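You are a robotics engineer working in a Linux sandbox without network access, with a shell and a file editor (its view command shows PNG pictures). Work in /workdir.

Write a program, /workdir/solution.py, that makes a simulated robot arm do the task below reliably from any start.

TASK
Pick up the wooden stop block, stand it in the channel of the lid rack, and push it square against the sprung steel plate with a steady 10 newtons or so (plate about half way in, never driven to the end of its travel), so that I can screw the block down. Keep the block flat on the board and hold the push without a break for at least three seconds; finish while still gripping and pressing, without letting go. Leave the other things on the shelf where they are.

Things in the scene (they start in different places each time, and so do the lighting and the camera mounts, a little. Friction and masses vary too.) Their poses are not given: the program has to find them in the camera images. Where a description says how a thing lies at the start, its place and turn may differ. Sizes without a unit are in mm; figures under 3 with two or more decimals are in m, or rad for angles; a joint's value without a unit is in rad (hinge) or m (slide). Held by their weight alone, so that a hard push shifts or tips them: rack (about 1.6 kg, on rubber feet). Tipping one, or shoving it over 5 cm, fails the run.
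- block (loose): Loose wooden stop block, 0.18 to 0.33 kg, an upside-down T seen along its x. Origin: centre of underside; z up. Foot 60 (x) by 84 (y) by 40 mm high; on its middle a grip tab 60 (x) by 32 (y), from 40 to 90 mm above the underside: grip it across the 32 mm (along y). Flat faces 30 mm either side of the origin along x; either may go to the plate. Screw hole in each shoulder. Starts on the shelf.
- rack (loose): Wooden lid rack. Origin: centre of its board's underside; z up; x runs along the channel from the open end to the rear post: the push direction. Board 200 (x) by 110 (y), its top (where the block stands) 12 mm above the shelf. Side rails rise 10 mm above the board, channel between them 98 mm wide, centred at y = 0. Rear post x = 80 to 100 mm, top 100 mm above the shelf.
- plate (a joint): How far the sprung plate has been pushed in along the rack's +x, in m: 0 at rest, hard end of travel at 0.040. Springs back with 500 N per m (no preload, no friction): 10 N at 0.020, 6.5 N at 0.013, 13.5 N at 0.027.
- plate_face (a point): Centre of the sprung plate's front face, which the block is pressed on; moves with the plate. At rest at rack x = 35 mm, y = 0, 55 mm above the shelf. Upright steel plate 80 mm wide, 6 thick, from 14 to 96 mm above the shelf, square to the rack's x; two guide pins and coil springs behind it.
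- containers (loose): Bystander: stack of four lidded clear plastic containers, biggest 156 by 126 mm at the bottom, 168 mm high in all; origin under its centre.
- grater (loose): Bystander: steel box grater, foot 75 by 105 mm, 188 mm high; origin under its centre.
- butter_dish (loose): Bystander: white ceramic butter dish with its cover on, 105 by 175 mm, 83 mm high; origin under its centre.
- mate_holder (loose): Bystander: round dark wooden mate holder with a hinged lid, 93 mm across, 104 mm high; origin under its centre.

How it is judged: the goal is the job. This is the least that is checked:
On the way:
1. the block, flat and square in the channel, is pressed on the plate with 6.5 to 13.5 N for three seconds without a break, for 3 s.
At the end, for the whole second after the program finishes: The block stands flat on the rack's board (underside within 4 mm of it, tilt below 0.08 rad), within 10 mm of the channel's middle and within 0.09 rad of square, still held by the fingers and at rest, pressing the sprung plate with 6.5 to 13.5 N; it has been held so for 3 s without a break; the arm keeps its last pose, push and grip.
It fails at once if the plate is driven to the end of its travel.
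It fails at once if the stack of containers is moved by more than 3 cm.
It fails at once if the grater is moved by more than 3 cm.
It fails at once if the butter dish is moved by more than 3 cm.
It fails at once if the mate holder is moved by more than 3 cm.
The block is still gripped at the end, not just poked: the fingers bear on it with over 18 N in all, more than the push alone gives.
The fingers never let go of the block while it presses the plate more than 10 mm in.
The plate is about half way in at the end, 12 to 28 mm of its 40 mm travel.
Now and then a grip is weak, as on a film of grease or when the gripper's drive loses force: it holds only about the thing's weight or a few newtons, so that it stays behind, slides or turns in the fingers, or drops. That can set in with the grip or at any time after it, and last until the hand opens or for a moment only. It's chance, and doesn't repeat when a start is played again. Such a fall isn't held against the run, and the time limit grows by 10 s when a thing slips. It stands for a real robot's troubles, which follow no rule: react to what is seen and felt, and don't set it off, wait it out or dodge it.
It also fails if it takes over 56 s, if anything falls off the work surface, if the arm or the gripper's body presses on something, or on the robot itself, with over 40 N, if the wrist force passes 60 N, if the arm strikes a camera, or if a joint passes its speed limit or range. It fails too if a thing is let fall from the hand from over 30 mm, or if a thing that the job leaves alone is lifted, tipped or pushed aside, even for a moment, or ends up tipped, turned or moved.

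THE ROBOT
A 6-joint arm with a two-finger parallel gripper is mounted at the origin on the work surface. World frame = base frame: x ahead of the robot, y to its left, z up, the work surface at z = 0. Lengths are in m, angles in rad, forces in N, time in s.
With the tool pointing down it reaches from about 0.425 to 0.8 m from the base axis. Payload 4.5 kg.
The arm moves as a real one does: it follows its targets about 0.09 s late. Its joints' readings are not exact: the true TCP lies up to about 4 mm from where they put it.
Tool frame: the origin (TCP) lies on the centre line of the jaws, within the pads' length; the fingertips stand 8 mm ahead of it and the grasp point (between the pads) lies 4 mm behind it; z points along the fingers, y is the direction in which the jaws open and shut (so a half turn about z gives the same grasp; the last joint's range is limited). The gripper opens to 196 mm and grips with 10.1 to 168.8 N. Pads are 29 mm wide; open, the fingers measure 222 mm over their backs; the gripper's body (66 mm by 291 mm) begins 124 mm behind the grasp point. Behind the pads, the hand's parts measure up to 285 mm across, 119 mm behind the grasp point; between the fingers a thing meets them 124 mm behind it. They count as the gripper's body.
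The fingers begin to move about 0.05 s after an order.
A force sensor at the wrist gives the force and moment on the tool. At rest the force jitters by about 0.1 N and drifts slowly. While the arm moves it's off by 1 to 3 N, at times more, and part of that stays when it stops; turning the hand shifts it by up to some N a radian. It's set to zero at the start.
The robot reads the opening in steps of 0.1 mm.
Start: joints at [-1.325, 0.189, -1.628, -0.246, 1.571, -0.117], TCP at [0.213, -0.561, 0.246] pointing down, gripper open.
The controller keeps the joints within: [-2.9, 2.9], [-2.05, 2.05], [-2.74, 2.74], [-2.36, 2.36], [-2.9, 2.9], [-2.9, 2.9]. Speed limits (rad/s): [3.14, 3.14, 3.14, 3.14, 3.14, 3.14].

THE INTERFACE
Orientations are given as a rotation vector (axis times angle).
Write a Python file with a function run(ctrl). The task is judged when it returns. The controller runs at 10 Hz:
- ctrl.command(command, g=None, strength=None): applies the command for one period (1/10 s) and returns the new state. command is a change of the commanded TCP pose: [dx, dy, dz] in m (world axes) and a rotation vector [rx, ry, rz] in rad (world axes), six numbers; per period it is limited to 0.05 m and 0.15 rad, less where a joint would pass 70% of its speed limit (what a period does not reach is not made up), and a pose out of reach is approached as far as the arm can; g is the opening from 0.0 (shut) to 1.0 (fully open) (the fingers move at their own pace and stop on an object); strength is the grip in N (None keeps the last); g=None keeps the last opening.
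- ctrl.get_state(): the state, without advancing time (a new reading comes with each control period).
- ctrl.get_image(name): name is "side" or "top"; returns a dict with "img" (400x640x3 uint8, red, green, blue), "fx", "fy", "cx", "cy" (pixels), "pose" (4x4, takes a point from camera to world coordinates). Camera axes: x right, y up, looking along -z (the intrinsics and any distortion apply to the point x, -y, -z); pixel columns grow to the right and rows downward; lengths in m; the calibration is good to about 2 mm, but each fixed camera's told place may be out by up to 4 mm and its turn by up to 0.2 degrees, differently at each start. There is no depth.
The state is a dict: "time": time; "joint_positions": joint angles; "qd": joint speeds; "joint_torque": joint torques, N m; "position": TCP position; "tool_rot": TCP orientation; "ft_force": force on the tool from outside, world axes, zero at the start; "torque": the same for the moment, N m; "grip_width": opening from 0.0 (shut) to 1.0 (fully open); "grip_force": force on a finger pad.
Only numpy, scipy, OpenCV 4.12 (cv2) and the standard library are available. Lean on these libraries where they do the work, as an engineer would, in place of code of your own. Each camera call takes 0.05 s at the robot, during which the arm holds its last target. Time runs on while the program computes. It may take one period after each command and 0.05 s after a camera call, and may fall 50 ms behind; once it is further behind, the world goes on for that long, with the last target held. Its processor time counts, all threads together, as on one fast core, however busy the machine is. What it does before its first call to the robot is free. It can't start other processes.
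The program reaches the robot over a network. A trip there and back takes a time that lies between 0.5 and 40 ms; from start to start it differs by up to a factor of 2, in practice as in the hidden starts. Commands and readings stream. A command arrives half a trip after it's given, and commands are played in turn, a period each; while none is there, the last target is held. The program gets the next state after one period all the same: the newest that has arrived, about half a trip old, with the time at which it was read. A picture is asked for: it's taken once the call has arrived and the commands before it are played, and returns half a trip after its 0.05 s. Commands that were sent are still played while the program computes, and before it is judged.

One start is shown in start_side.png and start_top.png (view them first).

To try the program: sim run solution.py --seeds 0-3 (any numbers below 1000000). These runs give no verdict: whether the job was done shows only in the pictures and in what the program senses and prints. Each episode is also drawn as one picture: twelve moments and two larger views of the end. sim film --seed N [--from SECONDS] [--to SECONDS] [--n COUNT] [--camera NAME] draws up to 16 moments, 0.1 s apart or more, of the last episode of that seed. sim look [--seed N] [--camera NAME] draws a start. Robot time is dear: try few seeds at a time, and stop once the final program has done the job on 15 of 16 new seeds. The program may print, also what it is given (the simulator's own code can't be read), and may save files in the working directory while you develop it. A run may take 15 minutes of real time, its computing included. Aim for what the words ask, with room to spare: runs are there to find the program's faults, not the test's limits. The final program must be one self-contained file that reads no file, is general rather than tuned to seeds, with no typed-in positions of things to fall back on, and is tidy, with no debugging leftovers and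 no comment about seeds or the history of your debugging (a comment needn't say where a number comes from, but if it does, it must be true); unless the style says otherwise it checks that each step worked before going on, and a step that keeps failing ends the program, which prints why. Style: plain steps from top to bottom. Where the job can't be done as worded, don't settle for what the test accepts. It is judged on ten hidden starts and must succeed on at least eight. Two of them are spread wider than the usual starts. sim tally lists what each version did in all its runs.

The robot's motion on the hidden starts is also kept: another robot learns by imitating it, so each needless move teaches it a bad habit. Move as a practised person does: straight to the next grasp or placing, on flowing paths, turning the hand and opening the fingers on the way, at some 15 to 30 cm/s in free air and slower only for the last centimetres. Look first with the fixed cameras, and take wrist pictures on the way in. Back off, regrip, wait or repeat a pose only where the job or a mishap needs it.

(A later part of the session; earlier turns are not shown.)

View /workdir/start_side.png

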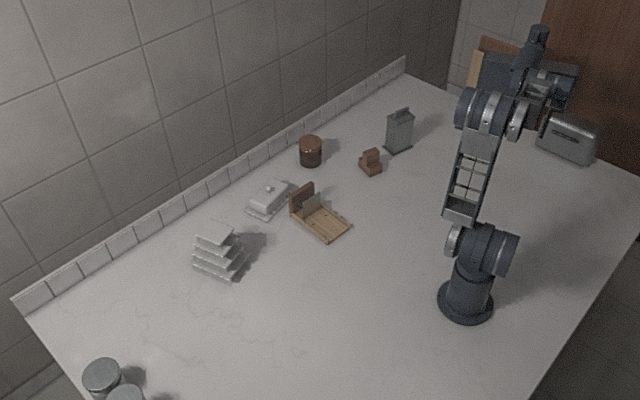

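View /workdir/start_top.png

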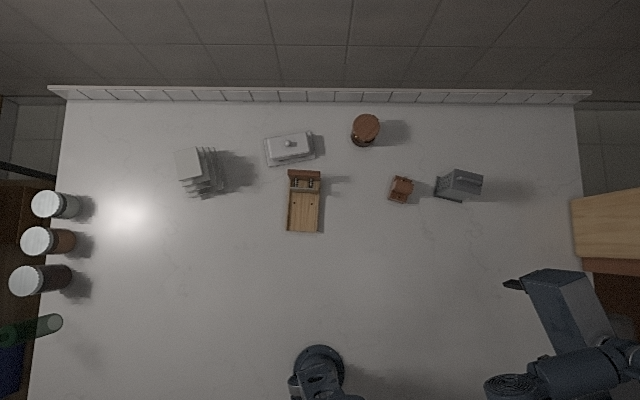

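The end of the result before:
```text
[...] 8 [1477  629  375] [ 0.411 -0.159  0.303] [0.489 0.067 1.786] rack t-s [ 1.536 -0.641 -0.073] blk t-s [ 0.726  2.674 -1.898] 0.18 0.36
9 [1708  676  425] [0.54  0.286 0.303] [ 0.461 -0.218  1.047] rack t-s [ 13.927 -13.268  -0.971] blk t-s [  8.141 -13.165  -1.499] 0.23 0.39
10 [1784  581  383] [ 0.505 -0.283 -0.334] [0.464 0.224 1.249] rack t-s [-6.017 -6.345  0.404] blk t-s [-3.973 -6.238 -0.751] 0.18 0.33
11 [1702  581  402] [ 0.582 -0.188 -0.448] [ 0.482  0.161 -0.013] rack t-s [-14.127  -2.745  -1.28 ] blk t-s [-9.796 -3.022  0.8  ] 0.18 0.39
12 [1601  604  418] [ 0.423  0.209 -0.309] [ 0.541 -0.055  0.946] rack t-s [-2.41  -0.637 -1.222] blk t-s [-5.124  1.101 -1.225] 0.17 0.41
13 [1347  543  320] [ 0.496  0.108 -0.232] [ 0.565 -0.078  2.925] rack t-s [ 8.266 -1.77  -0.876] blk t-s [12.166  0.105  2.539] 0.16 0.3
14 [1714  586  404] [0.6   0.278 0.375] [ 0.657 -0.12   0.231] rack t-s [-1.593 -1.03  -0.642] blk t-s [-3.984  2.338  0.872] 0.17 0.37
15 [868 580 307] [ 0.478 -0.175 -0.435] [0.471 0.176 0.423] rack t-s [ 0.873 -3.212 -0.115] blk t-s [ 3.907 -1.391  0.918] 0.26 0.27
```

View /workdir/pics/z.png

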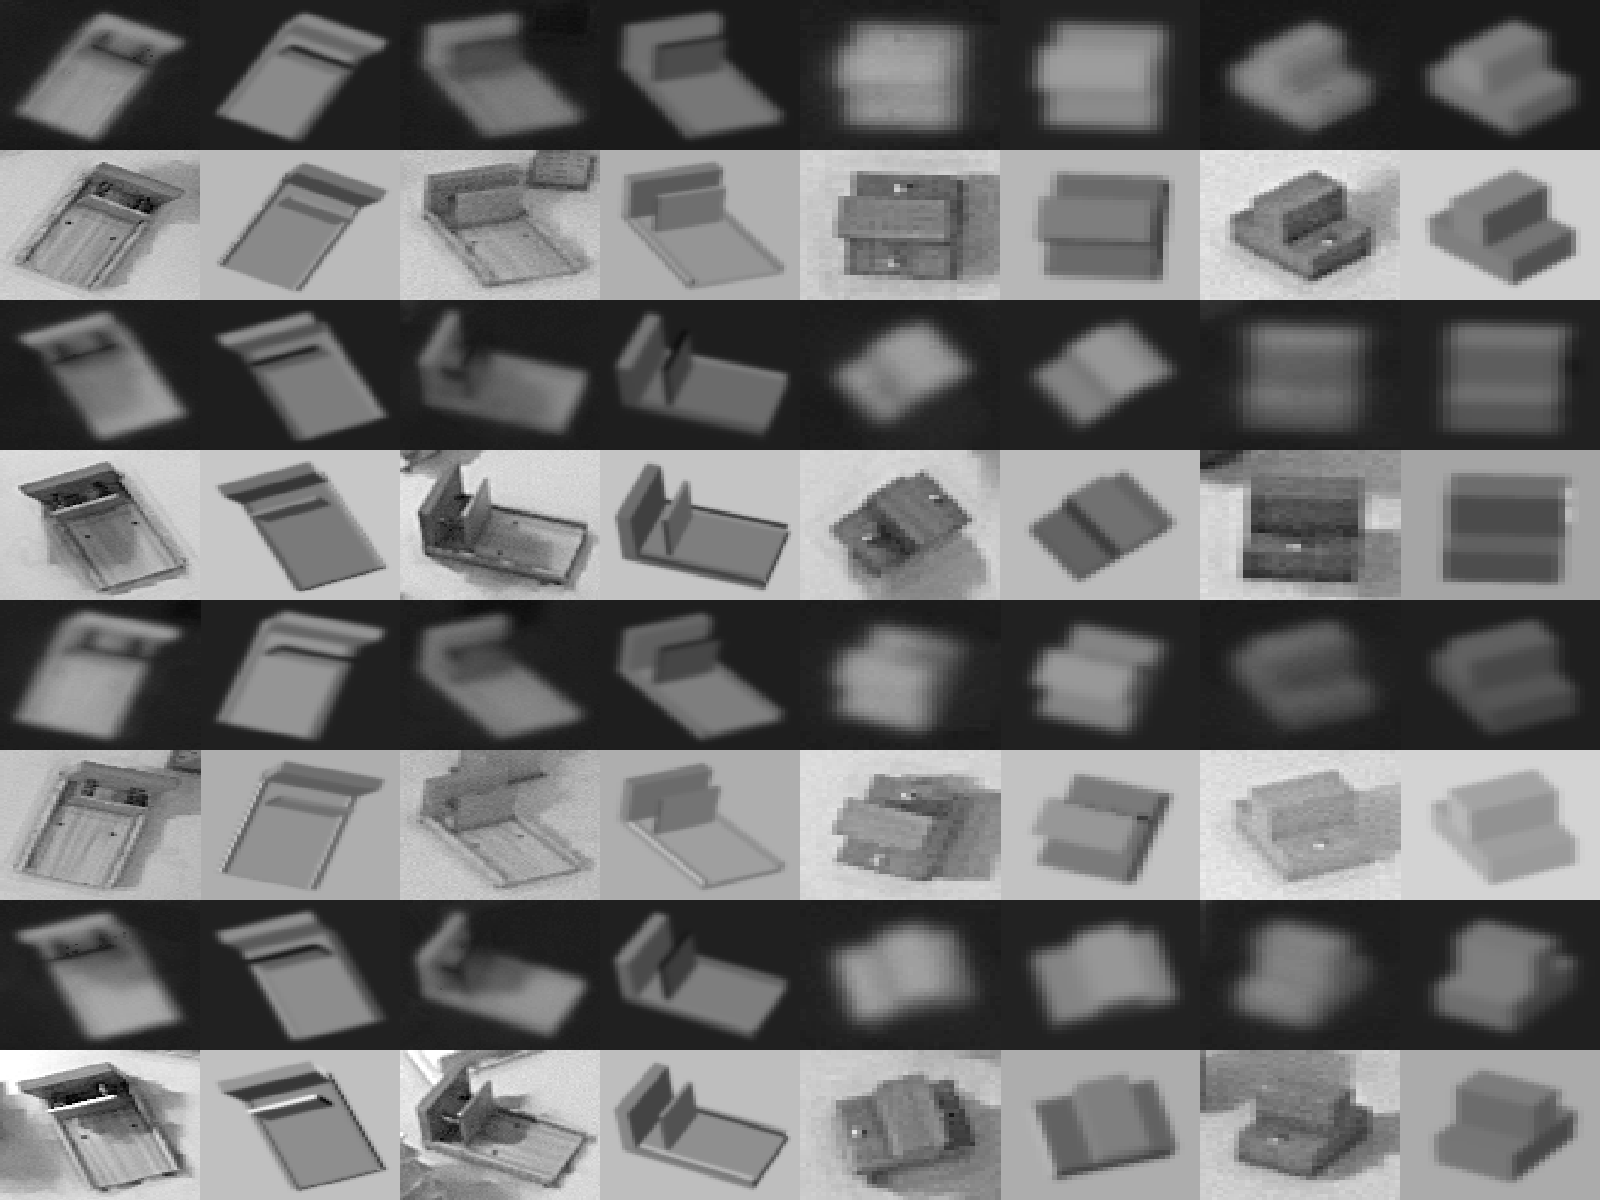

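```bash
cd /workdir; cat > dev/probe.py <<'E'
import numpy as np, pickle
from scipy.spatial.transform import Rotation as R
def run(ctrl):
    log=[];ims={}
    s=ctrl.get_state(); st=dict(p=s['position'].copy(),r=R.from_rotvec(s['tool_rot']))
    def down(y): return R.from_euler('z',y)*R.from_euler('x',np.pi)
    def step(p,r,tag,**k):
        s=ctrl.command(np.r_[p-st['p'],(r*st['r'].inv()).as_rotvec()],**k); st['p']=np.array(p);st['r']=r
        log.append(dict(s,cmd=st['p'],tag=tag)); return s
    def move(p,r,n,tag,**k):
        p0,r0=st['p'],st['r']
        for t in np.arange(1,n+1)/n:
            u=t**3*(10-15*t+6*t*t); step(p0+u*(p-p0),R.from_rotvec(u*(r*r0.inv()).as_rotvec())*r0,tag,**k)
    def wait(n,tag,**k):
        for _ in range(n): step(st['p'],st['r'],tag,**k)
    def shot(n): ims[n]=dict(state=ctrl.get_state(),top=ctrl.get_image('top'),side=ctrl.get_image('side'))
    rk=np.array([.528,.265,0]);ry=.098; b=np.array([.537,-.229,0]);by=.111
    ex=np.array([np.cos(ry),np.sin(ry),0]);z=np.array([0,0,1.])
    shot('start')
    move(b+.15*z,down(by),25,'go',g=.36); wait(3,'w'); shot('above')
    move(b+.072*z,down(by),10,'down'); wait(3,'w'); shot('open')
    wait(10,'close',g=0.,strength=60); shot('grip')
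    move(b+.107*z,down(by),6,'lift'); wait(4,'w')
    move(rk-.025*ex+.107*z,down(ry),28,'carry'); wait(4,'w'); shot('over')
    move(rk-.025*ex+.090*z,down(ry),6,'lower'); wait(3,'w'); f0=log[-1]['ft_force']
    for i in range(30):
        s=step(st['p']-.0005*z,st['r'],'touch')
        if s['ft_force'][2]-f0[2]>4: break
    wait(5,'w'); shot('placed')
    for i in range(60):
        s=step(st['p']+.0015*ex+z*np.clip((s['ft_force'][2]-f0[2]-3)*2e-5,-.0003,.0003),st['r'],'push')
        if (f0-s['ft_force'])@ex>10: break
    wait(15,'hold'); shot('end')
    pickle.dump((log,ims),open('/workdir/data/probe.pk','wb'))
E
sim run dev/probe.py --seeds 3; python3 - <<'E'
import pickle,numpy as np,cv2
np.set_printoptions(precision=2,suppress=True,linewidth=220)
log,ims=pickle.load(open('/workdir/data/probe.pk','rb'))
for s in log: print('%.2f'%s['time'],s['tag'],s['position']*1e3,(s['cmd']-s['position'])*1e3,s['ft_force'],s['torque'],'%.1f %.1f'%(s['grip_width']*196,s['grip_force']))
print(log[-1]['joint_positions'])
r=[]
for n in ('open','grip','over','end'):
    r.append(np.vstack([ims[n]['top']['img'][100:290,200:460],ims[n]['side']['img'][70:260,220:480]]))
im=np.hstack(r)[...,::-1]; cv2.imwrite('/workdir/pics/z.png',cv2.convertScaleAbs(cv2.resize(im,None,fx=1.9,fy=1.9,interpolation=cv2.INTER_CUBIC),alpha=1.4))
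E
```

View /workdir/pics/z.png

```text
seed 3: ran (21.75 s)
  peaks (forces smoothed over 0.04 s; joint_speed as a share of its limit): {'wrist_N': 9.44, 'joint_speed': 0.2}
seed 3 drawn, picture: /workdir/pics/film_19_3.png
1 run
0.23 go [ 212.86 -560.51  245.7 ] [ 0.2   0.19 -0.05] [-0.07 -0.21 -0.13] [ 0. -0. -0.] 193.5 0.0
0.33 go [ 213.02 -560.33  245.59] [ 1.32  1.32 -0.32] [-0.47 -0.53 -0.27] [-0.05  0.03 -0.01] 175.5 0.0
0.42 go [ 214.51 -558.82  245.03] [ 3.01  3.06 -0.7 ] [-0.45 -0.37 -0.72] [-0.06  0.06 -0.01] 154.0 0.0
0.53 go [ 218.07 -555.41  244.34] [ 5.1   5.43 -1.68] [-0.83 -1.52  0.21] [-0.08  0.08 -0.01] 131.8 0.0
0.62 go [ 224.17 -549.32  242.82] [ 7.48  8.01 -2.66] [-1.1  -0.89  0.78] [-0.08  0.07 -0.01] 109.7 0.0
0.72 go [ 233.03 -540.37  240.36] [10.07 10.78 -3.59] [-0.78 -0.18 -0.31] [-0.08  0.08 -0.01] 87.5 0.0
0.82 go [ 244.84 -528.35  237.  ] [12.64 13.47 -4.47] [-0.38  0.36 -1.45] [-0.08  0.08 -0.01] 72.9 0.0
0.93 go [ 259.52 -513.43  232.72] [15.1  16.08 -5.25] [-0.94 -0.89 -0.48] [-0.07  0.08 -0.  ] 70.8 0.0
1.02 go [ 276.86 -495.77  227.63] [17.33 18.43 -5.94] [-1.1   0.31 -0.2 ] [-0.07  0.06 -0.01] 70.5 0.0
1.12 go [ 296.56 -475.67  221.87] [19.2  20.39 -6.55] [-0.42 -0.81 -1.51] [-0.05  0.05 -0.01] 70.5 0.0
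1.23 go [ 318.19 -453.56  215.47] [20.63 21.87 -6.95] [-0.87 -1.08 -0.47] [-0.03  0.05 -0.01] 70.5 0.0
1.32 go [ 341.24 -430.01  208.7 ] [21.56 22.84 -7.27] [-0.31 -0.78  0.43] [-0.03  0.03 -0.  ] 70.5 0.0
1.43 go [ 365.07 -405.51  201.8 ] [22.01 23.17 -7.54] [0.41 0.06 0.19] [ 0.02  0.05 -0.01] 70.5 0.0
1.52 go [ 389.38 -380.93  195.54] [21.68 23.11 -8.35] [-1.06 -1.71 -0.53] [ 0.01  0.   -0.  ] 70.5 0.0
1.62 go [ 413.13 -356.56  188.65] [20.98 22.33 -8.27] [-1.04 -0.45  0.15] [ 0.03 -0.01  0.01] 70.5 0.0
1.73 go [ 435.98 -333.11  181.94] [19.7  20.93 -7.93] [ 1.8  -0.64  1.18] [ 0.04 -0.02 -0.01] 70.5 0.0
1.82 go [ 457.11 -311.01  175.34] [18.14 18.84 -7.1 ] [ 0.02 -0.16  0.04] [ 0.07 -0.03  0.  ] 70.5 0.0
1.93 go [ 475.96 -290.81  169.02] [16.43 16.18 -5.84] [ 0.65 -0.48 -1.37] [ 0.08 -0.05  0.  ] 70.5 0.0
2.02 go [ 492.82 -273.47  164.05] [13.95 13.56 -5.12] [-0.85  0.99 -0.05] [ 0.08 -0.06 -0.  ] 70.5 0.0
2.12 go [ 506.91 -258.92  159.84] [11.32 10.72 -4.3 ] [-0.13  0.19  0.07] [ 0.08 -0.06 -0.  ] 70.5 0.0
2.23 go [ 518.2  -247.49  156.55] [ 8.51  7.97 -3.51] [ 0.46  0.78 -0.34] [ 0.1  -0.06  0.01] 70.5 0.0
2.33 go [ 526.63 -239.26  154.  ] [ 5.72  5.52 -2.63] [ 0.82  0.52 -0.55] [ 0.08 -0.06 -0.  ] 70.5 0.0
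2.42 go [ 532.2  -233.91  152.28] [ 3.33  3.41 -1.84] [ 0.31 -0.24 -0.16] [ 0.06 -0.05  0.01] 70.5 0.0
2.52 go [ 535.35 -230.93  151.3 ] [ 1.46  1.73 -1.24] [-0.41  0.07 -0.48] [ 0.05 -0.03  0.01] 70.5 0.0
2.62 go [ 536.66 -229.76  150.91] [ 0.34  0.76 -0.91] [ 0.02  0.24 -0.75] [ 0.04 -0.01  0.01] 70.5 0.0
2.73 w [ 536.97 -229.58  150.86] [ 0.03  0.58 -0.86] [-0.6  -0.   -0.57] [0.   0.01 0.  ] 70.5 0.0
2.83 w [ 536.99 -229.58  150.84] [ 0.01  0.58 -0.84] [-0.76 -0.17 -0.52] [-0.    0.01  0.  ] 70.5 0.0
2.92 w [ 537.01 -229.55  150.84] [-0.01  0.55 -0.84] [-0.72 -0.35 -0.52] [ 0.    0.02 -0.01] 70.5 0.0
3.16 down [ 537.15 -229.51  150.77] [-0.15  0.51 -1.43] [-0.81 -0.19 -0.66] [0.01 0.03 0.  ] 70.5 0.0
3.26 down [ 537.76 -229.83  150.25] [-0.76  0.83 -4.77] [-0.24 -0.52  0.74] [-0.02 -0.01  0.01] 70.5 0.0
3.36 down [ 537.83 -229.86  146.  ] [-0.83  0.86 -8.72] [-0.5  -0.93  0.47] [-0.01  0.01 -0.  ] 70.5 0.0
3.46 down [ 537.58 -229.71  137.12] [ -0.58   0.71 -11.88] [-0.89 -0.08  0.48] [0.   0.02 0.  ] 70.5 0.0
3.56 down [ 537.46 -229.67  124.88] [ -0.46   0.67 -13.88] [-1.1   0.42  0.63] [0.   0.01 0.01] 70.5 0.0
3.66 down [ 537.34 -229.58  110.71] [ -0.34   0.58 -13.95] [-0.36 -0.48 -0.19] [ 0.01  0.02 -0.  ] 70.5 0.0
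3.76 down [ 537.14 -229.46   96.66] [ -0.14   0.46 -11.94] [-0.34  0.26 -0.71] [ 0.02  0.02 -0.01] 70.5 0.0
3.86 down [ 536.93 -229.36   84.89] [ 0.07  0.36 -8.37] [-1.01  0.5  -1.94] [-0.    0.03 -0.  ] 70.5 0.0
3.96 down [ 536.83 -229.31   77.  ] [ 0.17  0.31 -4.33] [-0.39 -0.01 -1.3 ] [0.01 0.02 0.01] 70.5 0.0
4.06 down [ 536.94 -229.34   73.46] [ 0.06  0.34 -1.46] [-0.42 -0.44 -0.95] [0.   0.02 0.  ] 70.5 0.0
4.16 w [ 537.17 -229.46   72.92] [-0.17  0.46 -0.92] [-0.49 -0.27 -0.32] [0. 0. 0.] 70.5 0.0
4.26 w [ 537.26 -229.48   72.96] [-0.26  0.48 -0.96] [-0.59 -0.05 -0.08] [ 0.01  0.01 -0.  ] 70.5 0.0
4.36 w [ 537.23 -229.47   72.93] [-0.23  0.47 -0.93] [-0.47 -0.3  -0.07] [ 0. -0. -0.] 70.5 0.0
4.60 close [ 537.13 -229.41   72.86] [-0.13  0.41 -0.86] [-0.61 -0.35  0.01] [ 0.   -0.01 -0.  ] 68.0 0.0
4.70 close [ 537.12 -229.41   72.84] [-0.12  0.41 -0.84] [-0.72 -0.04  0.17] [-0.  0. -0.] 50.1 0.0
4.80 close [ 537.17 -229.42   72.9 ] [-0.17  0.42 -0.9 ] [-0.86  0.11  0.82] [ 0.06  0.01 -0.05] 31.8 59.6
4.90 close [ 537.13 -229.42   72.85] [-0.13  0.42 -0.85] [-0.86 -0.11  0.28] [ 0.01  0.02 -0.02] 31.8 59.6
5.00 close [ 537.15 -229.43   72.87] [-0.15  0.43 -0.87] [-0.84  0.01  0.09] [ 0.    0.01 -0.02] 31.8 59.6
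5.10 close [ 537.15 -229.4    72.85] [-0.15  0.4  -0.85] [-0.68 -0.    0.3 ] [ 0.    0.01 -0.01] 31.8 59.6
5.20 close [ 537.15 -229.4    72.86] [-0.15  0.4  -0.86] [-0.68 -0.09  0.15] [ 0.    0.02 -0.01] 31.8 59.6
5.30 close [ 537.14 -229.43   72.87] [-0.14  0.43 -0.87] [-0.84 -0.04  0.19] [ 0.01  0.01 -0.02] 31.8 59.6
5.40 close [ 537.12 -229.41   72.84] [-0.12  0.41 -0.84] [-0.72 -0.03  0.28] [ 0.01  0.02 -0.01] 31.8 59.6
5.50 close [ 537.16 -229.4    72.88] [-0.16  0.4  -0.88] [-1.37  0.28  1.58] [ 0.09  0.18 -0.01] 31.8 59.6
5.73 lift [ 537.16 -229.42   72.87] [-0.16  0.42  0.37] [-0.94  0.01  2.51] [ 0.02  0.05 -0.01] 31.8 59.6
5.83 lift [ 536.08 -228.8    73.25] [ 0.92 -0.2   6.09] [-0.71 -0.12 -4.9 ] [ 0.01  0.05 -0.  ] 31.8 59.6
5.93 lift [ 535.63 -228.52   79.07] [ 1.37 -0.48 10.43] [-0.66  0.72 -4.5 ] [ 0.01  0.03 -0.01] 31.8 59.6
6.03 lift [ 536.49 -229.05   89.9 ] [0.51 0.05 9.75] [-0.73 -0.18 -2.79] [-0.02 -0.01 -0.  ] 31.8 59.6
6.13 lift [ 536.85 -229.24   99.83] [0.15 0.24 5.93] [-0.23 -0.57 -2.  ] [-0. -0. -0.] 31.8 59.6
6.23 lift [ 537.13 -229.39  105.98] [-0.13  0.39  1.02] [-0.96 -0.41 -1.3 ] [-0.01 -0.01 -0.01] 31.8 59.6
6.33 w [ 537.02 -229.35  107.48] [-0.02  0.35 -0.48] [-0.34 -0.24 -2.66] [-0.    0.01 -0.01] 31.8 59.6
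6.43 w [ 536.84 -229.23  107.37] [ 0.16  0.23 -0.37] [-0.27 -0.2  -2.88] [0. 0. 0.] 31.8 59.6
6.53 w [ 536.83 -229.22  107.35] [ 0.17  0.22 -0.35] [-0.47 -0.12 -2.79] [ 0.    0.01 -0.  ] 31.8 59.6
6.63 w [ 536.94 -229.27  107.5 ] [ 0.06  0.27 -0.5 ] [-0.05  0.12 -2.72] [-0.  0. -0.] 31.8 59.6
6.73 carry [ 536.96 -229.33  107.57] [ 0.03  0.54 -0.57] [-0.13  0.04 -2.76] [-0.    0.01 -0.01] 31.8 59.6
6.83 carry [ 537.13 -229.11  107.89] [-0.24  1.71 -0.89] [-0.78 -0.28 -3.02] [-0.04  0.02 -0.01] 31.8 59.6
6.93 carry [ 537.2  -227.52  108.15] [-0.55  3.64 -1.15] [-0.25 -0.73 -2.91] [-0.08  0.   -0.01] 31.8 59.6
7.03 carry [ 536.8  -223.57  107.98] [-0.59  6.01 -0.98] [-0.33 -1.57 -3.07] [-0.1  -0.   -0.01] 31.8 59.6
7.13 carry [ 536.32 -216.83  107.91] [-0.76  8.85 -0.91] [ 0.46 -1.2  -4.35] [-0.13 -0.   -0.01] 31.8 59.6
7.23 carry [ 535.6  -206.81  107.84] [-0.95 11.96 -0.84] [ 0.49 -1.73 -3.39] [-0.13  0.   -0.01] 31.8 59.6
7.33 carry [ 534.68 -193.26  107.82] [-1.19 15.14 -0.82] [-1.31 -1.81 -2.36] [-0.13 -0.    0.  ] 31.8 59.6
7.43 carry [ 533.56 -176.14  107.85] [-1.47 18.27 -0.85] [ 0.03 -1.24 -3.7 ] [-0.14  0.   -0.01] 31.8 59.6
7.53 carry [ 532.16 -155.59  107.83] [-1.69 21.25 -0.83] [ 1.49 -1.66 -3.16] [-0.11 -0.   -0.  ] 31.8 59.6
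7.63 carry [ 530.58 -131.83  107.86] [-1.93 23.93 -0.86] [-0.11 -0.45 -3.17] [-0.12  0.    0.01] 31.8 59.6
7.73 carry [ 528.78 -105.24  107.88] [-2.12 26.25 -0.88] [-0.14 -1.69 -2.69] [-0.09  0.   -0.01] 31.8 59.6
7.83 carry [526.81 -76.22 107.88] [-2.27 28.05 -0.88] [ 0.11 -2.25 -2.77] [-0.08 -0.    0.  ] 31.8 59.6
7.93 carry [524.69 -45.33 107.89] [-2.36 29.3  -0.89] [-1.42  0.11 -1.98] [-0.05 -0.   -0.01] 31.8 59.6
8.03 carry [522.46 -13.19 107.91] [-2.4  29.97 -0.91] [-0.64 -1.19 -2.9 ] [-0.03  0.01 -0.01] 31.8 59.6
8.13 carry [520.18  19.55 107.93] [-2.38 30.04 -0.93] [-1.02 -1.61 -3.06] [-0.01  0.02 -0.02] 31.8 59.6
8.23 carry [517.65  52.22 107.94] [-2.07 29.5  -0.94] [-1.47  0.48 -3.25] [ 0.02  0.05 -0.01] 31.8 59.6
8.33 carry [515.48  84.14 108.49] [-2.02 28.41 -1.49] [ 0.07 -0.25 -2.72] [ 0.03  0.   -0.01] 31.8 59.6
8.43 carry [513.41 114.76 108.73] [-1.95 26.69 -1.73] [-0.13 -0.63 -1.98] [0.06 0.02 0.  ] 31.8 59.6
8.53 carry [511.31 143.44 108.69] [-1.66 24.46 -1.69] [-0.29 -0.33 -3.16] [ 0.07  0.02 -0.01] 31.8 59.6
8.63 carry [509.44 169.63 108.74] [-1.42 21.79 -1.74] [-0.68  0.72 -2.78] [ 0.09  0.03 -0.01] 31.8 59.6
8.73 carry [507.74 192.83 108.71] [-1.11 18.84 -1.71] [-0.48  1.21 -3.92] [ 0.1   0.03 -0.01] 31.8 59.6
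8.83 carry [506.26 212.84 108.73] [-0.79 15.56 -1.73] [-1.23  1.26 -2.73] [0.11 0.03 0.  ] 31.8 59.6
8.93 carry [505.06 229.28 108.67] [-0.49 12.25 -1.67] [ 0.11  0.17 -3.04] [ 0.12  0.03 -0.01] 31.8 59.6
9.03 carry [504.28 241.97 108.44] [-0.37  9.15 -1.44] [ 0.1   1.58 -3.34] [ 0.13  0.03 -0.  ] 31.8 59.6
9.13 carry [503.77 251.15 108.16] [-0.3   6.29 -1.16] [-0.38  0.46 -3.56] [ 0.11  0.02 -0.01] 31.8 59.6
9.23 carry [503.44 257.13 107.99] [-0.21  3.82 -0.99] [-0.57  0.63 -3.15] [ 0.09  0.02 -0.01] 31.8 59.6
9.33 carry [503.28 260.44 107.87] [-0.14  1.9  -0.87] [-0.88  0.06 -3.06] [ 0.07  0.01 -0.  ] 31.8 59.6
9.43 carry [503.22 261.75 107.81] [-0.1   0.8  -0.81] [-0.83  0.14 -3.13] [ 0.04  0.01 -0.  ] 31.8 59.6
9.53 w [503.24 261.97 107.79] [-0.12  0.58 -0.79] [-0.71 -0.18 -2.97] [-0.    0.01 -0.01] 31.8 59.6
9.63 w [503.26 261.98 107.8 ] [-0.14  0.57 -0.8 ] [-0.68 -0.24 -3.08] [0.   0.01 0.  ] 31.8 59.6
9.73 w [503.27 261.99 107.82] [-0.15  0.57 -0.82] [-0.6  -0.28 -3.03] [-0.    0.01 -0.  ] 31.8 59.6
9.83 w [503.25 262.   107.8 ] [-0.13  0.55 -0.8 ] [-0.55 -0.47 -3.09] [-0.02  0.   -0.01] 31.8 59.6
10.07 lower [503.19 262.1  107.68] [-0.07  0.45 -1.29] [-0.51  0.01 -2.99] [-0.01  0.01 -0.  ] 31.8 59.6
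10.17 lower [503.46 262.19 106.96] [-0.34  0.36 -3.53] [-0.31 -0.08 -2.25] [ 0.02 -0.02 -0.  ] 31.8 59.6
10.27 lower [503.75 262.29 104.12] [-0.63  0.26 -5.62] [-0.03 -0.9  -2.19] [-0.   -0.01 -0.  ] 31.8 59.6
10.37 lower [503.42 262.17  99.01] [-0.3   0.38 -5.44] [-1.45  0.12 -3.42] [-0.    0.01 -0.01] 31.8 59.6
10.47 lower [503.12 262.08  94.13] [ 0.    0.47 -3.52] [-1.24 -0.14 -3.76] [-0.    0.02 -0.01] 31.8 59.6
10.57 lower [503.03 262.04  91.29] [ 0.09  0.52 -1.29] [-0.64  0.16 -3.74] [-0.    0.02 -0.01] 31.8 59.6
10.67 w [503.11 262.08  90.69] [ 0.01  0.47 -0.69] [-0.46 -0.16 -3.23] [-0.    0.01  0.  ] 31.8 59.6
10.77 w [503.25 262.12  90.79] [-0.13  0.43 -0.79] [-0.38 -0.09 -3.  ] [ 0.01  0.   -0.01] 31.8 59.6
10.87 w [503.26 262.12  90.78] [-0.14  0.44 -0.78] [-0.45 -0.13 -3.28] [ 0.   -0.    0.01] 31.8 59.6
10.97 touch [503.32 262.1   90.8 ] [-0.2   0.46 -1.3 ] [-0.43  0.01 -2.84] [ 0.01  0.01 -0.  ] 31.8 59.6
11.07 touch [503.3  262.13  90.41] [-0.18  0.42 -1.41] [-0.35 -0.04 -3.18] [-0.    0.01 -0.01] 31.8 59.6
11.17 touch [503.23 262.11  89.8 ] [-0.11  0.45 -1.3 ] [-0.36 -0.09 -3.15] [-0.    0.01 -0.02] 31.8 59.6
11.27 touch [503.24 262.13  89.31] [-0.12  0.43 -1.31] [-0.6  -0.2  -3.25] [-0.01  0.01 -0.01] 31.8 59.6
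11.37 touch [503.21 262.12  88.77] [-0.09  0.44 -1.27] [-0.4   0.04 -2.96] [ 0.    0.   -0.01] 31.8 59.6
11.47 touch [503.21 262.1   88.24] [-0.09  0.46 -1.24] [-0.71 -0.01 -3.31] [ 0.01  0.01 -0.  ] 31.8 59.6
11.57 touch [503.24 262.1   87.75] [-0.12  0.46 -1.25] [-0.78  0.06 -3.22] [0.01 0.02 0.  ] 31.8 59.6
11.67 touch [503.22 262.1   87.26] [-0.1   0.46 -1.26] [-0.51 -0.07 -3.3 ] [-0.    0.01 -0.01] 31.8 59.6
11.77 touch [503.2  262.12  86.75] [-0.08  0.44 -1.25] [-0.69 -0.32 -3.23] [ 0.    0.01 -0.01] 31.8 59.6
11.87 touch [503.22 262.09  86.24] [-0.1   0.46 -1.24] [-0.41 -0.19 -3.44] [-0.01  0.01 -0.02] 31.8 59.6
11.97 touch [503.21 262.08  85.74] [-0.09  0.47 -1.24] [-0.46 -0.04 -3.33] [ 0.    0.01 -0.  ] 31.8 59.6
12.07 touch [503.22 262.12  85.26] [-0.1   0.43 -1.26] [-1.55 -0.12 -1.24] [-0.06  0.2  -0.02] 31.8 59.6
12.17 touch [503.62 262.25  85.22] [-0.5   0.3  -1.72] [-1.55 -0.6   2.11] [-0.3   0.35 -0.03] 31.8 59.6
12.27 w [503.95 262.37  85.23] [-0.83  0.18 -1.73] [-2.37 -0.77  5.55] [-0.46  0.55 -0.03] 31.8 59.6
12.37 w [503.94 262.37  85.18] [-0.82  0.19 -1.68] [-2.21 -0.95  5.54] [-0.49  0.58 -0.03] 31.8 59.6
12.47 w [503.98 262.37  85.22] [-0.86  0.19 -1.72] [-2.28 -1.04  5.51] [-0.49  0.59 -0.03] 31.8 59.6
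12.57 w [503.95 262.37  85.2 ] [-0.83  0.18 -1.7 ] [-2.28 -0.88  5.55] [-0.49  0.59 -0.03] 31.8 59.6
12.67 w [503.95 262.39  85.23] [-0.83  0.16 -1.73] [-2.37 -0.82  5.47] [-0.49  0.58 -0.03] 31.8 59.6
12.90 push [504.09 262.41  85.18] [ 0.52  0.29 -1.63] [-3.28 -1.09  9.04] [-0.57  0.85 -0.02] 31.8 59.6
13.00 push [505.22 262.86  85.21] [ 0.89 -0.01 -1.47] [-2.41 -0.91  6.22] [-0.55  0.67 -0.05] 31.8 59.6
13.10 push [506.49 263.17  85.23] [ 1.1  -0.18 -1.37] [-2.58 -0.44  5.53] [-0.38  0.64 -0.04] 31.8 59.6
13.20 push [507.83 263.36  85.2 ] [ 1.26 -0.22 -1.22] [-2.45 -0.22  4.83] [-0.31  0.58 -0.04] 31.8 59.6
13.30 push [509.23 263.49  85.21] [ 1.36 -0.2  -1.13] [-2.59 -0.51  4.05] [-0.27  0.53 -0.04] 31.8 59.6
13.40 push [510.67 263.51  85.19] [ 1.41 -0.07 -1.02] [-2.44 -0.12  4.5 ] [-0.17  0.54 -0.03] 31.8 59.6
13.50 push [512.23 263.5   85.22] [ 1.34  0.09 -0.95] [-1.98  0.36  4.22] [-0.15  0.49 -0.04] 31.8 59.6
13.60 push [513.78 263.48  85.22] [ 1.28  0.25 -0.86] [-2.12 -0.11  3.44] [-0.13  0.46 -0.03] 31.8 59.6
13.70 push [515.28 263.45  85.21] [ 1.28  0.43 -0.78] [-2.07  0.03  4.01] [-0.13  0.42 -0.02] 31.8 59.6
13.80 push [516.76 263.52  85.24] [ 1.28  0.5  -0.73] [-2.47 -0.27  4.01] [-0.12  0.39 -0.01] 31.8 59.6
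13.90 push [518.2  263.59  85.21] [ 1.34  0.58 -0.61] [-2.09 -0.18  2.88] [-0.12  0.34 -0.03] 31.8 59.6
14.00 push [519.62 263.72  85.21] [ 1.41  0.6  -0.55] [-2.02  0.14  2.56] [-0.1   0.3  -0.02] 31.8 59.6
14.10 push [521.11 263.83  85.25] [ 1.42  0.64 -0.53] [-2.05  0.22  1.59] [-0.1   0.25 -0.01] 31.8 59.6
14.20 push [522.55 263.93  85.23] [ 1.47  0.67 -0.48] [-1.52  0.16  0.51] [-0.09  0.2  -0.02] 31.8 59.6
14.30 push [524.02 264.07  85.24] [ 1.49  0.68 -0.46] [-1.13  0.06 -0.03] [-0.08  0.17 -0.01] 31.8 59.6
14.40 push [525.52 264.25  85.27] [ 1.48  0.65 -0.49] [-1.07 -0.43 -0.66] [-0.08  0.14 -0.02] 31.8 59.6
14.50 push [527.   264.4   85.25] [ 1.5   0.65 -0.48] [-1.09  0.03 -1.3 ] [-0.06  0.11 -0.01] 31.8 59.6
14.60 push [528.52 264.51  85.27] [ 1.47  0.69 -0.52] [-1.39 -0.26 -1.69] [-0.06  0.09 -0.  ] 31.8 59.6
14.70 push [530.04 264.72  85.29] [ 1.44  0.62 -0.57] [-1.4   0.18 -2.12] [-0.04  0.06 -0.01] 31.8 59.6
14.80 push [531.54 264.86  85.28] [ 1.44  0.63 -0.6 ] [-1.06 -0.38 -2.44] [-0.04  0.06 -0.01] 31.8 59.6
14.90 push [533.04 265.04  85.27] [ 1.43  0.59 -0.63] [-1.5  -0.42 -2.33] [-0.06  0.13 -0.02] 31.8 59.6
15.00 push [534.57 265.2   85.32] [ 1.39  0.58 -0.72] [-2.31 -0.44 -1.53] [-0.17  0.42 -0.06] 31.7 59.6
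15.10 push [536.08 265.33  85.32] [ 1.38  0.6  -0.75] [-3.17 -1.05 -0.23] [-0.25  0.68 -0.1 ] 31.7 59.6
15.20 push [537.55 265.48  85.31] [ 1.4   0.6  -0.74] [-3.69 -1.08  0.6 ] [-0.32  0.95 -0.14] 31.7 59.6
15.30 push [539.   265.65  85.3 ] [ 1.44  0.57 -0.7 ] [-4.71 -1.38  1.18] [-0.41  1.21 -0.16] 31.7 59.6
15.40 push [540.49 265.86  85.33] [ 1.44  0.51 -0.71] [-5.31 -1.16  1.5 ] [-0.49  1.48 -0.21] 31.7 59.6
15.50 push [541.94 265.97  85.32] [ 1.48  0.55 -0.66] [-5.79 -1.52  2.19] [-0.58  1.71 -0.24] 31.7 59.6
15.60 push [543.39 266.06  85.32] [ 1.53  0.6  -0.61] [-6.96 -1.54  2.59] [-0.64  1.97 -0.26] 31.7 59.5
15.70 push [544.79 266.23  85.33] [ 1.62  0.58 -0.56] [-6.94 -2.14  3.55] [-0.74  2.19 -0.3 ] 31.7 59.5
15.80 push [546.19 266.44  85.33] [ 1.71  0.52 -0.49] [-6.24 -1.35  1.99] [-0.47  1.9  -0.26] 31.7 59.6
15.90 push [547.63 266.78  85.36] [ 1.76  0.32 -0.47] [-7.03 -0.81  1.88] [-0.33  1.93 -0.25] 31.7 59.6
16.00 push [549.06 267.06  85.4 ] [ 1.83  0.2  -0.47] [-6.4  -0.77  1.72] [-0.24  1.91 -0.24] 31.7 59.6
16.10 push [550.5  267.25  85.39] [ 1.88  0.14 -0.42] [-6.88 -0.3   0.79] [-0.18  1.9  -0.24] 31.7 59.6
16.20 push [551.94 267.44  85.38] [ 1.93  0.11 -0.39] [-6.78 -0.26  1.24] [-0.14  1.88 -0.22] 31.7 59.6
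16.30 push [553.42 267.61  85.39] [ 1.95  0.08 -0.37] [-6.75 -0.26  1.57] [-0.11  1.86 -0.21] 31.7 59.6
16.40 push [554.89 267.76  85.39] [ 1.97  0.07 -0.33] [-7.1  -0.42  1.01] [-0.1   1.83 -0.21] 31.7 59.6
16.50 push [556.38 267.93  85.43] [ 1.98  0.06 -0.34] [-6.92 -0.17  0.63] [-0.08  1.81 -0.19] 31.7 59.6
16.60 push [557.85 268.03  85.41] [ 2.   0.1 -0.3] [-7.05  0.22 -0.12] [-0.1   1.76 -0.17] 31.7 59.6
16.70 push [559.28 268.17  85.35] [ 2.06  0.11 -0.24] [-6.95 -0.57  0.12] [-0.11  1.69 -0.13] 31.7 59.6
16.80 push [560.76 268.3   85.35] [ 2.07  0.12 -0.23] [-6.81 -0.42 -0.82] [-0.16  1.66 -0.1 ] 31.7 59.6
16.90 push [562.22 268.42  85.28] [ 2.1   0.15 -0.18] [-7.02 -0.26 -0.52] [-0.18  1.65 -0.07] 31.7 59.6
17.00 push [563.74 268.58  85.3 ] [ 2.08  0.14 -0.2 ] [-6.83 -0.48 -0.24] [-0.2   1.62 -0.04] 31.7 59.6
17.10 push [565.24 268.7   85.3 ] [ 2.07  0.17 -0.2 ] [-6.49 -0.4  -0.1 ] [-0.23  1.62 -0.03] 31.8 59.6
17.20 push [566.72 268.86  85.27] [ 2.08  0.15 -0.17] [-6.28 -0.23 -0.18] [-0.23  1.61 -0.01] 31.8 59.6
17.30 push [568.21 269.    85.29] [ 2.08  0.16 -0.18] [-6.32 -0.75 -0.37] [-0.24  1.6  -0.02] 31.8 59.6
17.40 push [569.7  269.15  85.28] [ 2.09  0.16 -0.17] [-6.89 -0.55 -0.42] [-0.25  1.61 -0.  ] 31.8 59.6
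17.50 push [571.19 269.29  85.27] [ 2.09  0.16 -0.17] [-6.73 -0.7  -0.46] [-0.24  1.6  -0.01] 31.8 59.6
17.60 push [572.69 269.45  85.27] [ 2.09  0.15 -0.17] [-6.56 -0.47 -0.22] [-0.25  1.6  -0.01] 31.8 59.6
17.70 push [574.22 269.58  85.3 ] [ 2.04  0.17 -0.2 ] [-6.08 -0.44 -0.04] [-0.25  1.62 -0.01] 31.8 59.6
17.80 push [575.7  269.75  85.29] [ 2.06  0.14 -0.19] [-6.41 -0.54  0.06] [-0.24  1.61 -0.02] 31.8 59.6
17.90 push [577.2  269.87  85.31] [ 2.05  0.17 -0.2 ] [-6.79 -0.74 -0.41] [-0.24  1.6  -0.02] 31.8 59.6
18.00 push [578.65 270.03  85.27] [ 2.1   0.16 -0.16] [-6.27 -0.67 -0.16] [-0.23  1.6  -0.02] 31.8 59.6
18.10 push [580.18 270.18  85.31] [ 2.06  0.15 -0.2 ] [-7.05 -0.8  -0.22] [-0.24  1.6  -0.01] 31.8 59.6
18.20 push [581.66 270.33  85.27] [ 2.07  0.15 -0.15] [-6.15 -1.39 -0.08] [-0.25  1.6  -0.02] 31.8 59.6
18.30 push [583.14 270.46  85.27] [ 2.09  0.16 -0.16] [-6.   -0.64 -0.05] [-0.24  1.59 -0.02] 31.8 59.6
18.40 push [584.64 270.63  85.27] [ 2.08  0.14 -0.15] [-6.41 -1.16 -0.21] [-0.25  1.6  -0.03] 31.8 59.6
18.50 push [586.15 270.76  85.28] [ 2.06  0.16 -0.16] [-5.99 -1.17 -0.28] [-0.26  1.6  -0.02] 31.8 59.6
18.60 push [587.65 270.89  85.29] [ 2.05  0.17 -0.17] [-6.22 -0.73 -0.43] [-0.25  1.6  -0.02] 31.8 59.6
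18.70 push [589.1  271.04  85.26] [ 2.09  0.17 -0.14] [-6.84 -0.27 -0.68] [-0.24  1.61 -0.02] 31.8 59.6
18.80 push [590.62 271.24  85.3 ] [ 2.07  0.12 -0.19] [-6.51 -0.56 -0.41] [-0.24  1.61 -0.01] 31.8 59.6
18.90 hold [591.86 271.32  85.3 ] [ 0.83  0.04 -0.19] [-5.66 -0.48 -0.57] [-0.19  1.47 -0.01] 31.8 59.6
19.00 hold [592.02 271.32  85.26] [ 0.66  0.04 -0.15] [-6.37 -0.71 -0.17] [-0.26  1.62 -0.02] 31.8 59.6
19.10 hold [592.05 271.35  85.31] [ 0.64  0.01 -0.2 ] [-6.4  -0.75 -0.19] [-0.26  1.61 -0.01] 31.8 59.6
19.20 hold [592.02 271.34  85.26] [ 0.66  0.02 -0.15] [-6.39 -0.73 -0.35] [-0.25  1.6  -0.02] 31.8 59.6
19.30 hold [592.04 271.33  85.3 ] [ 0.65  0.03 -0.19] [-6.55 -0.64 -0.19] [-0.25  1.61 -0.02] 31.8 59.6
19.40 hold [592.01 271.35  85.27] [ 0.67  0.01 -0.16] [-6.46 -0.78 -0.34] [-0.26  1.6  -0.02] 31.8 59.6
19.50 hold [592.02 271.34  85.3 ] [ 0.66  0.02 -0.19] [-6.58 -0.86 -0.14] [-0.25  1.6  -0.01] 31.8 59.6
19.60 hold [592.   271.34  85.27] [ 0.68  0.02 -0.16] [-6.51 -0.72 -0.26] [-0.25  1.61 -0.02] 31.8 59.6
19.70 hold [592.04 271.33  85.28] [ 0.65  0.03 -0.17] [-6.35 -0.69 -0.2 ] [-0.25  1.6  -0.01] 31.8 59.6
19.80 hold [592.02 271.35  85.29] [ 0.67  0.01 -0.18] [-6.56 -0.74 -0.27] [-0.26  1.6  -0.01] 31.8 59.6
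19.90 hold [592.01 271.36  85.28] [ 0.67  0.   -0.17] [-6.65 -0.69 -0.12] [-0.25  1.6  -0.02] 31.8 59.6
20.00 hold [592.02 271.32  85.26] [ 0.66  0.04 -0.16] [-6.61 -0.56 -0.01] [-0.25  1.61 -0.02] 31.8 59.6
20.10 hold [592.04 271.34  85.28] [ 0.65  0.02 -0.17] [-6.39 -0.74 -0.24] [-0.25  1.61 -0.02] 31.8 59.6
20.20 hold [592.03 271.32  85.26] [ 0.66  0.04 -0.15] [-6.45 -0.63 -0.21] [-0.25  1.6  -0.01] 31.8 59.6
20.30 hold [592.03 271.35  85.31] [ 0.65  0.01 -0.2 ] [-6.48 -0.62 -0.11] [-0.26  1.61 -0.02] 31.8 59.6
[ 0.32  0.51 -1.75 -0.68  1.57  0.22]
```

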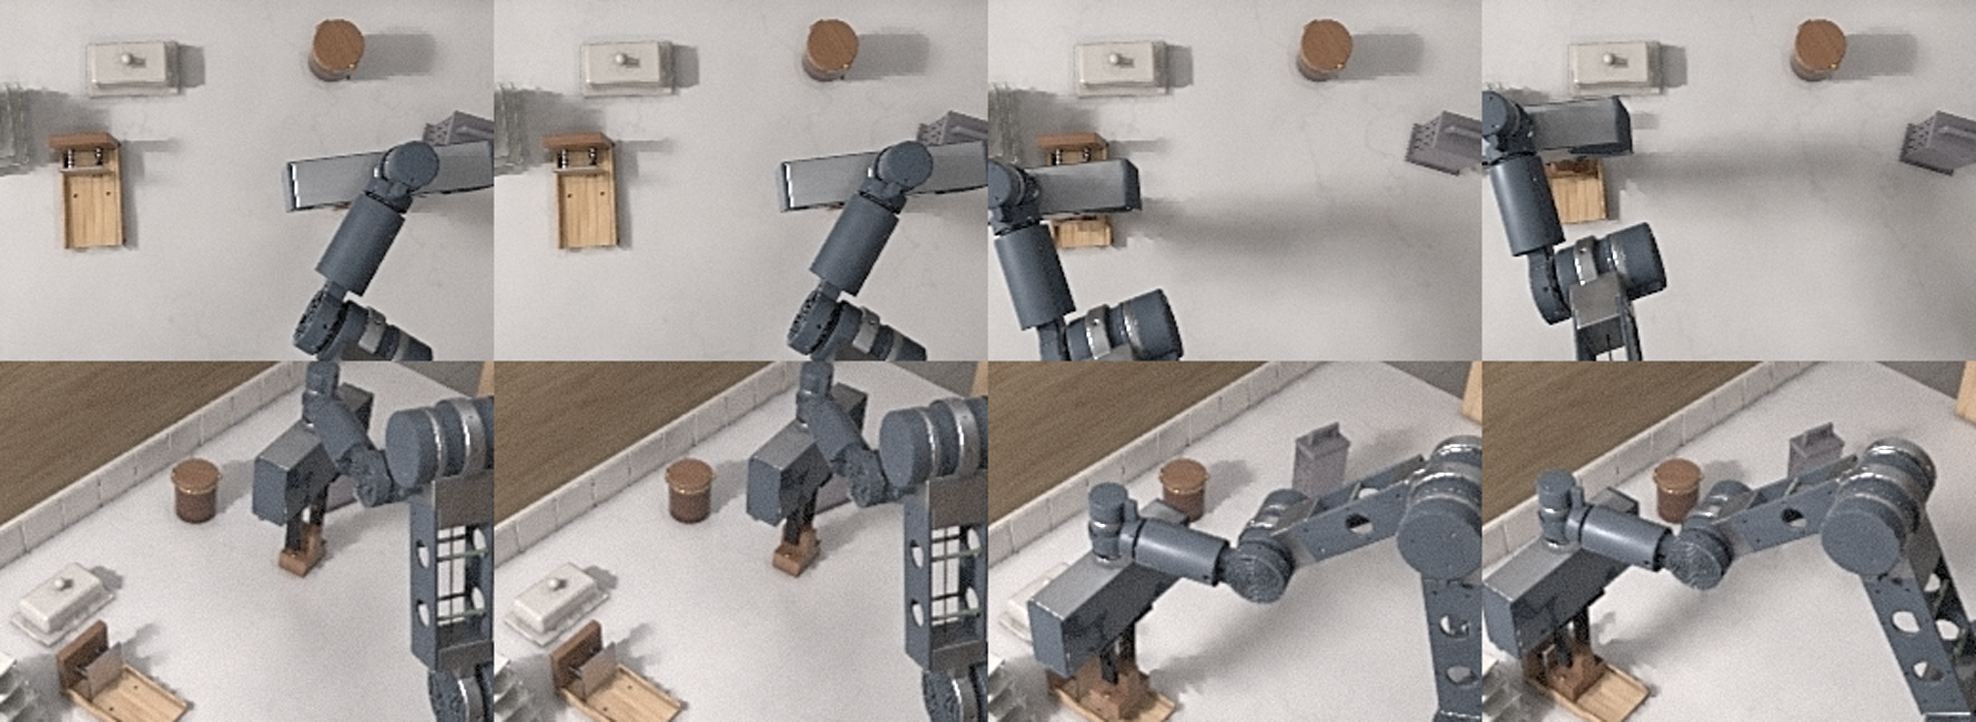

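View /workdir/pics/film_19_3.png

```bash
cd /workdir; python3 - <<'E'
import pickle,numpy as np,cv2
log,ims=pickle.load(open('/workdir/data/probe.pk','rb'))
r=[]
for n in ('start','over','placed','end'):
    r.append(np.vstack([ims[n]['top']['img'][150:250,200:300],ims[n]['side']['img'][190:290,225:325]]))
im=np.hstack(r)[...,::-1]; cv2.imwrite('/workdir/pics/z.png',cv2.convertScaleAbs(cv2.resize(im,None,fx=4.5,fy=4.5,interpolation=cv2.INTER_CUBIC),alpha=1.5))
E
```

View /workdir/pics/z.png

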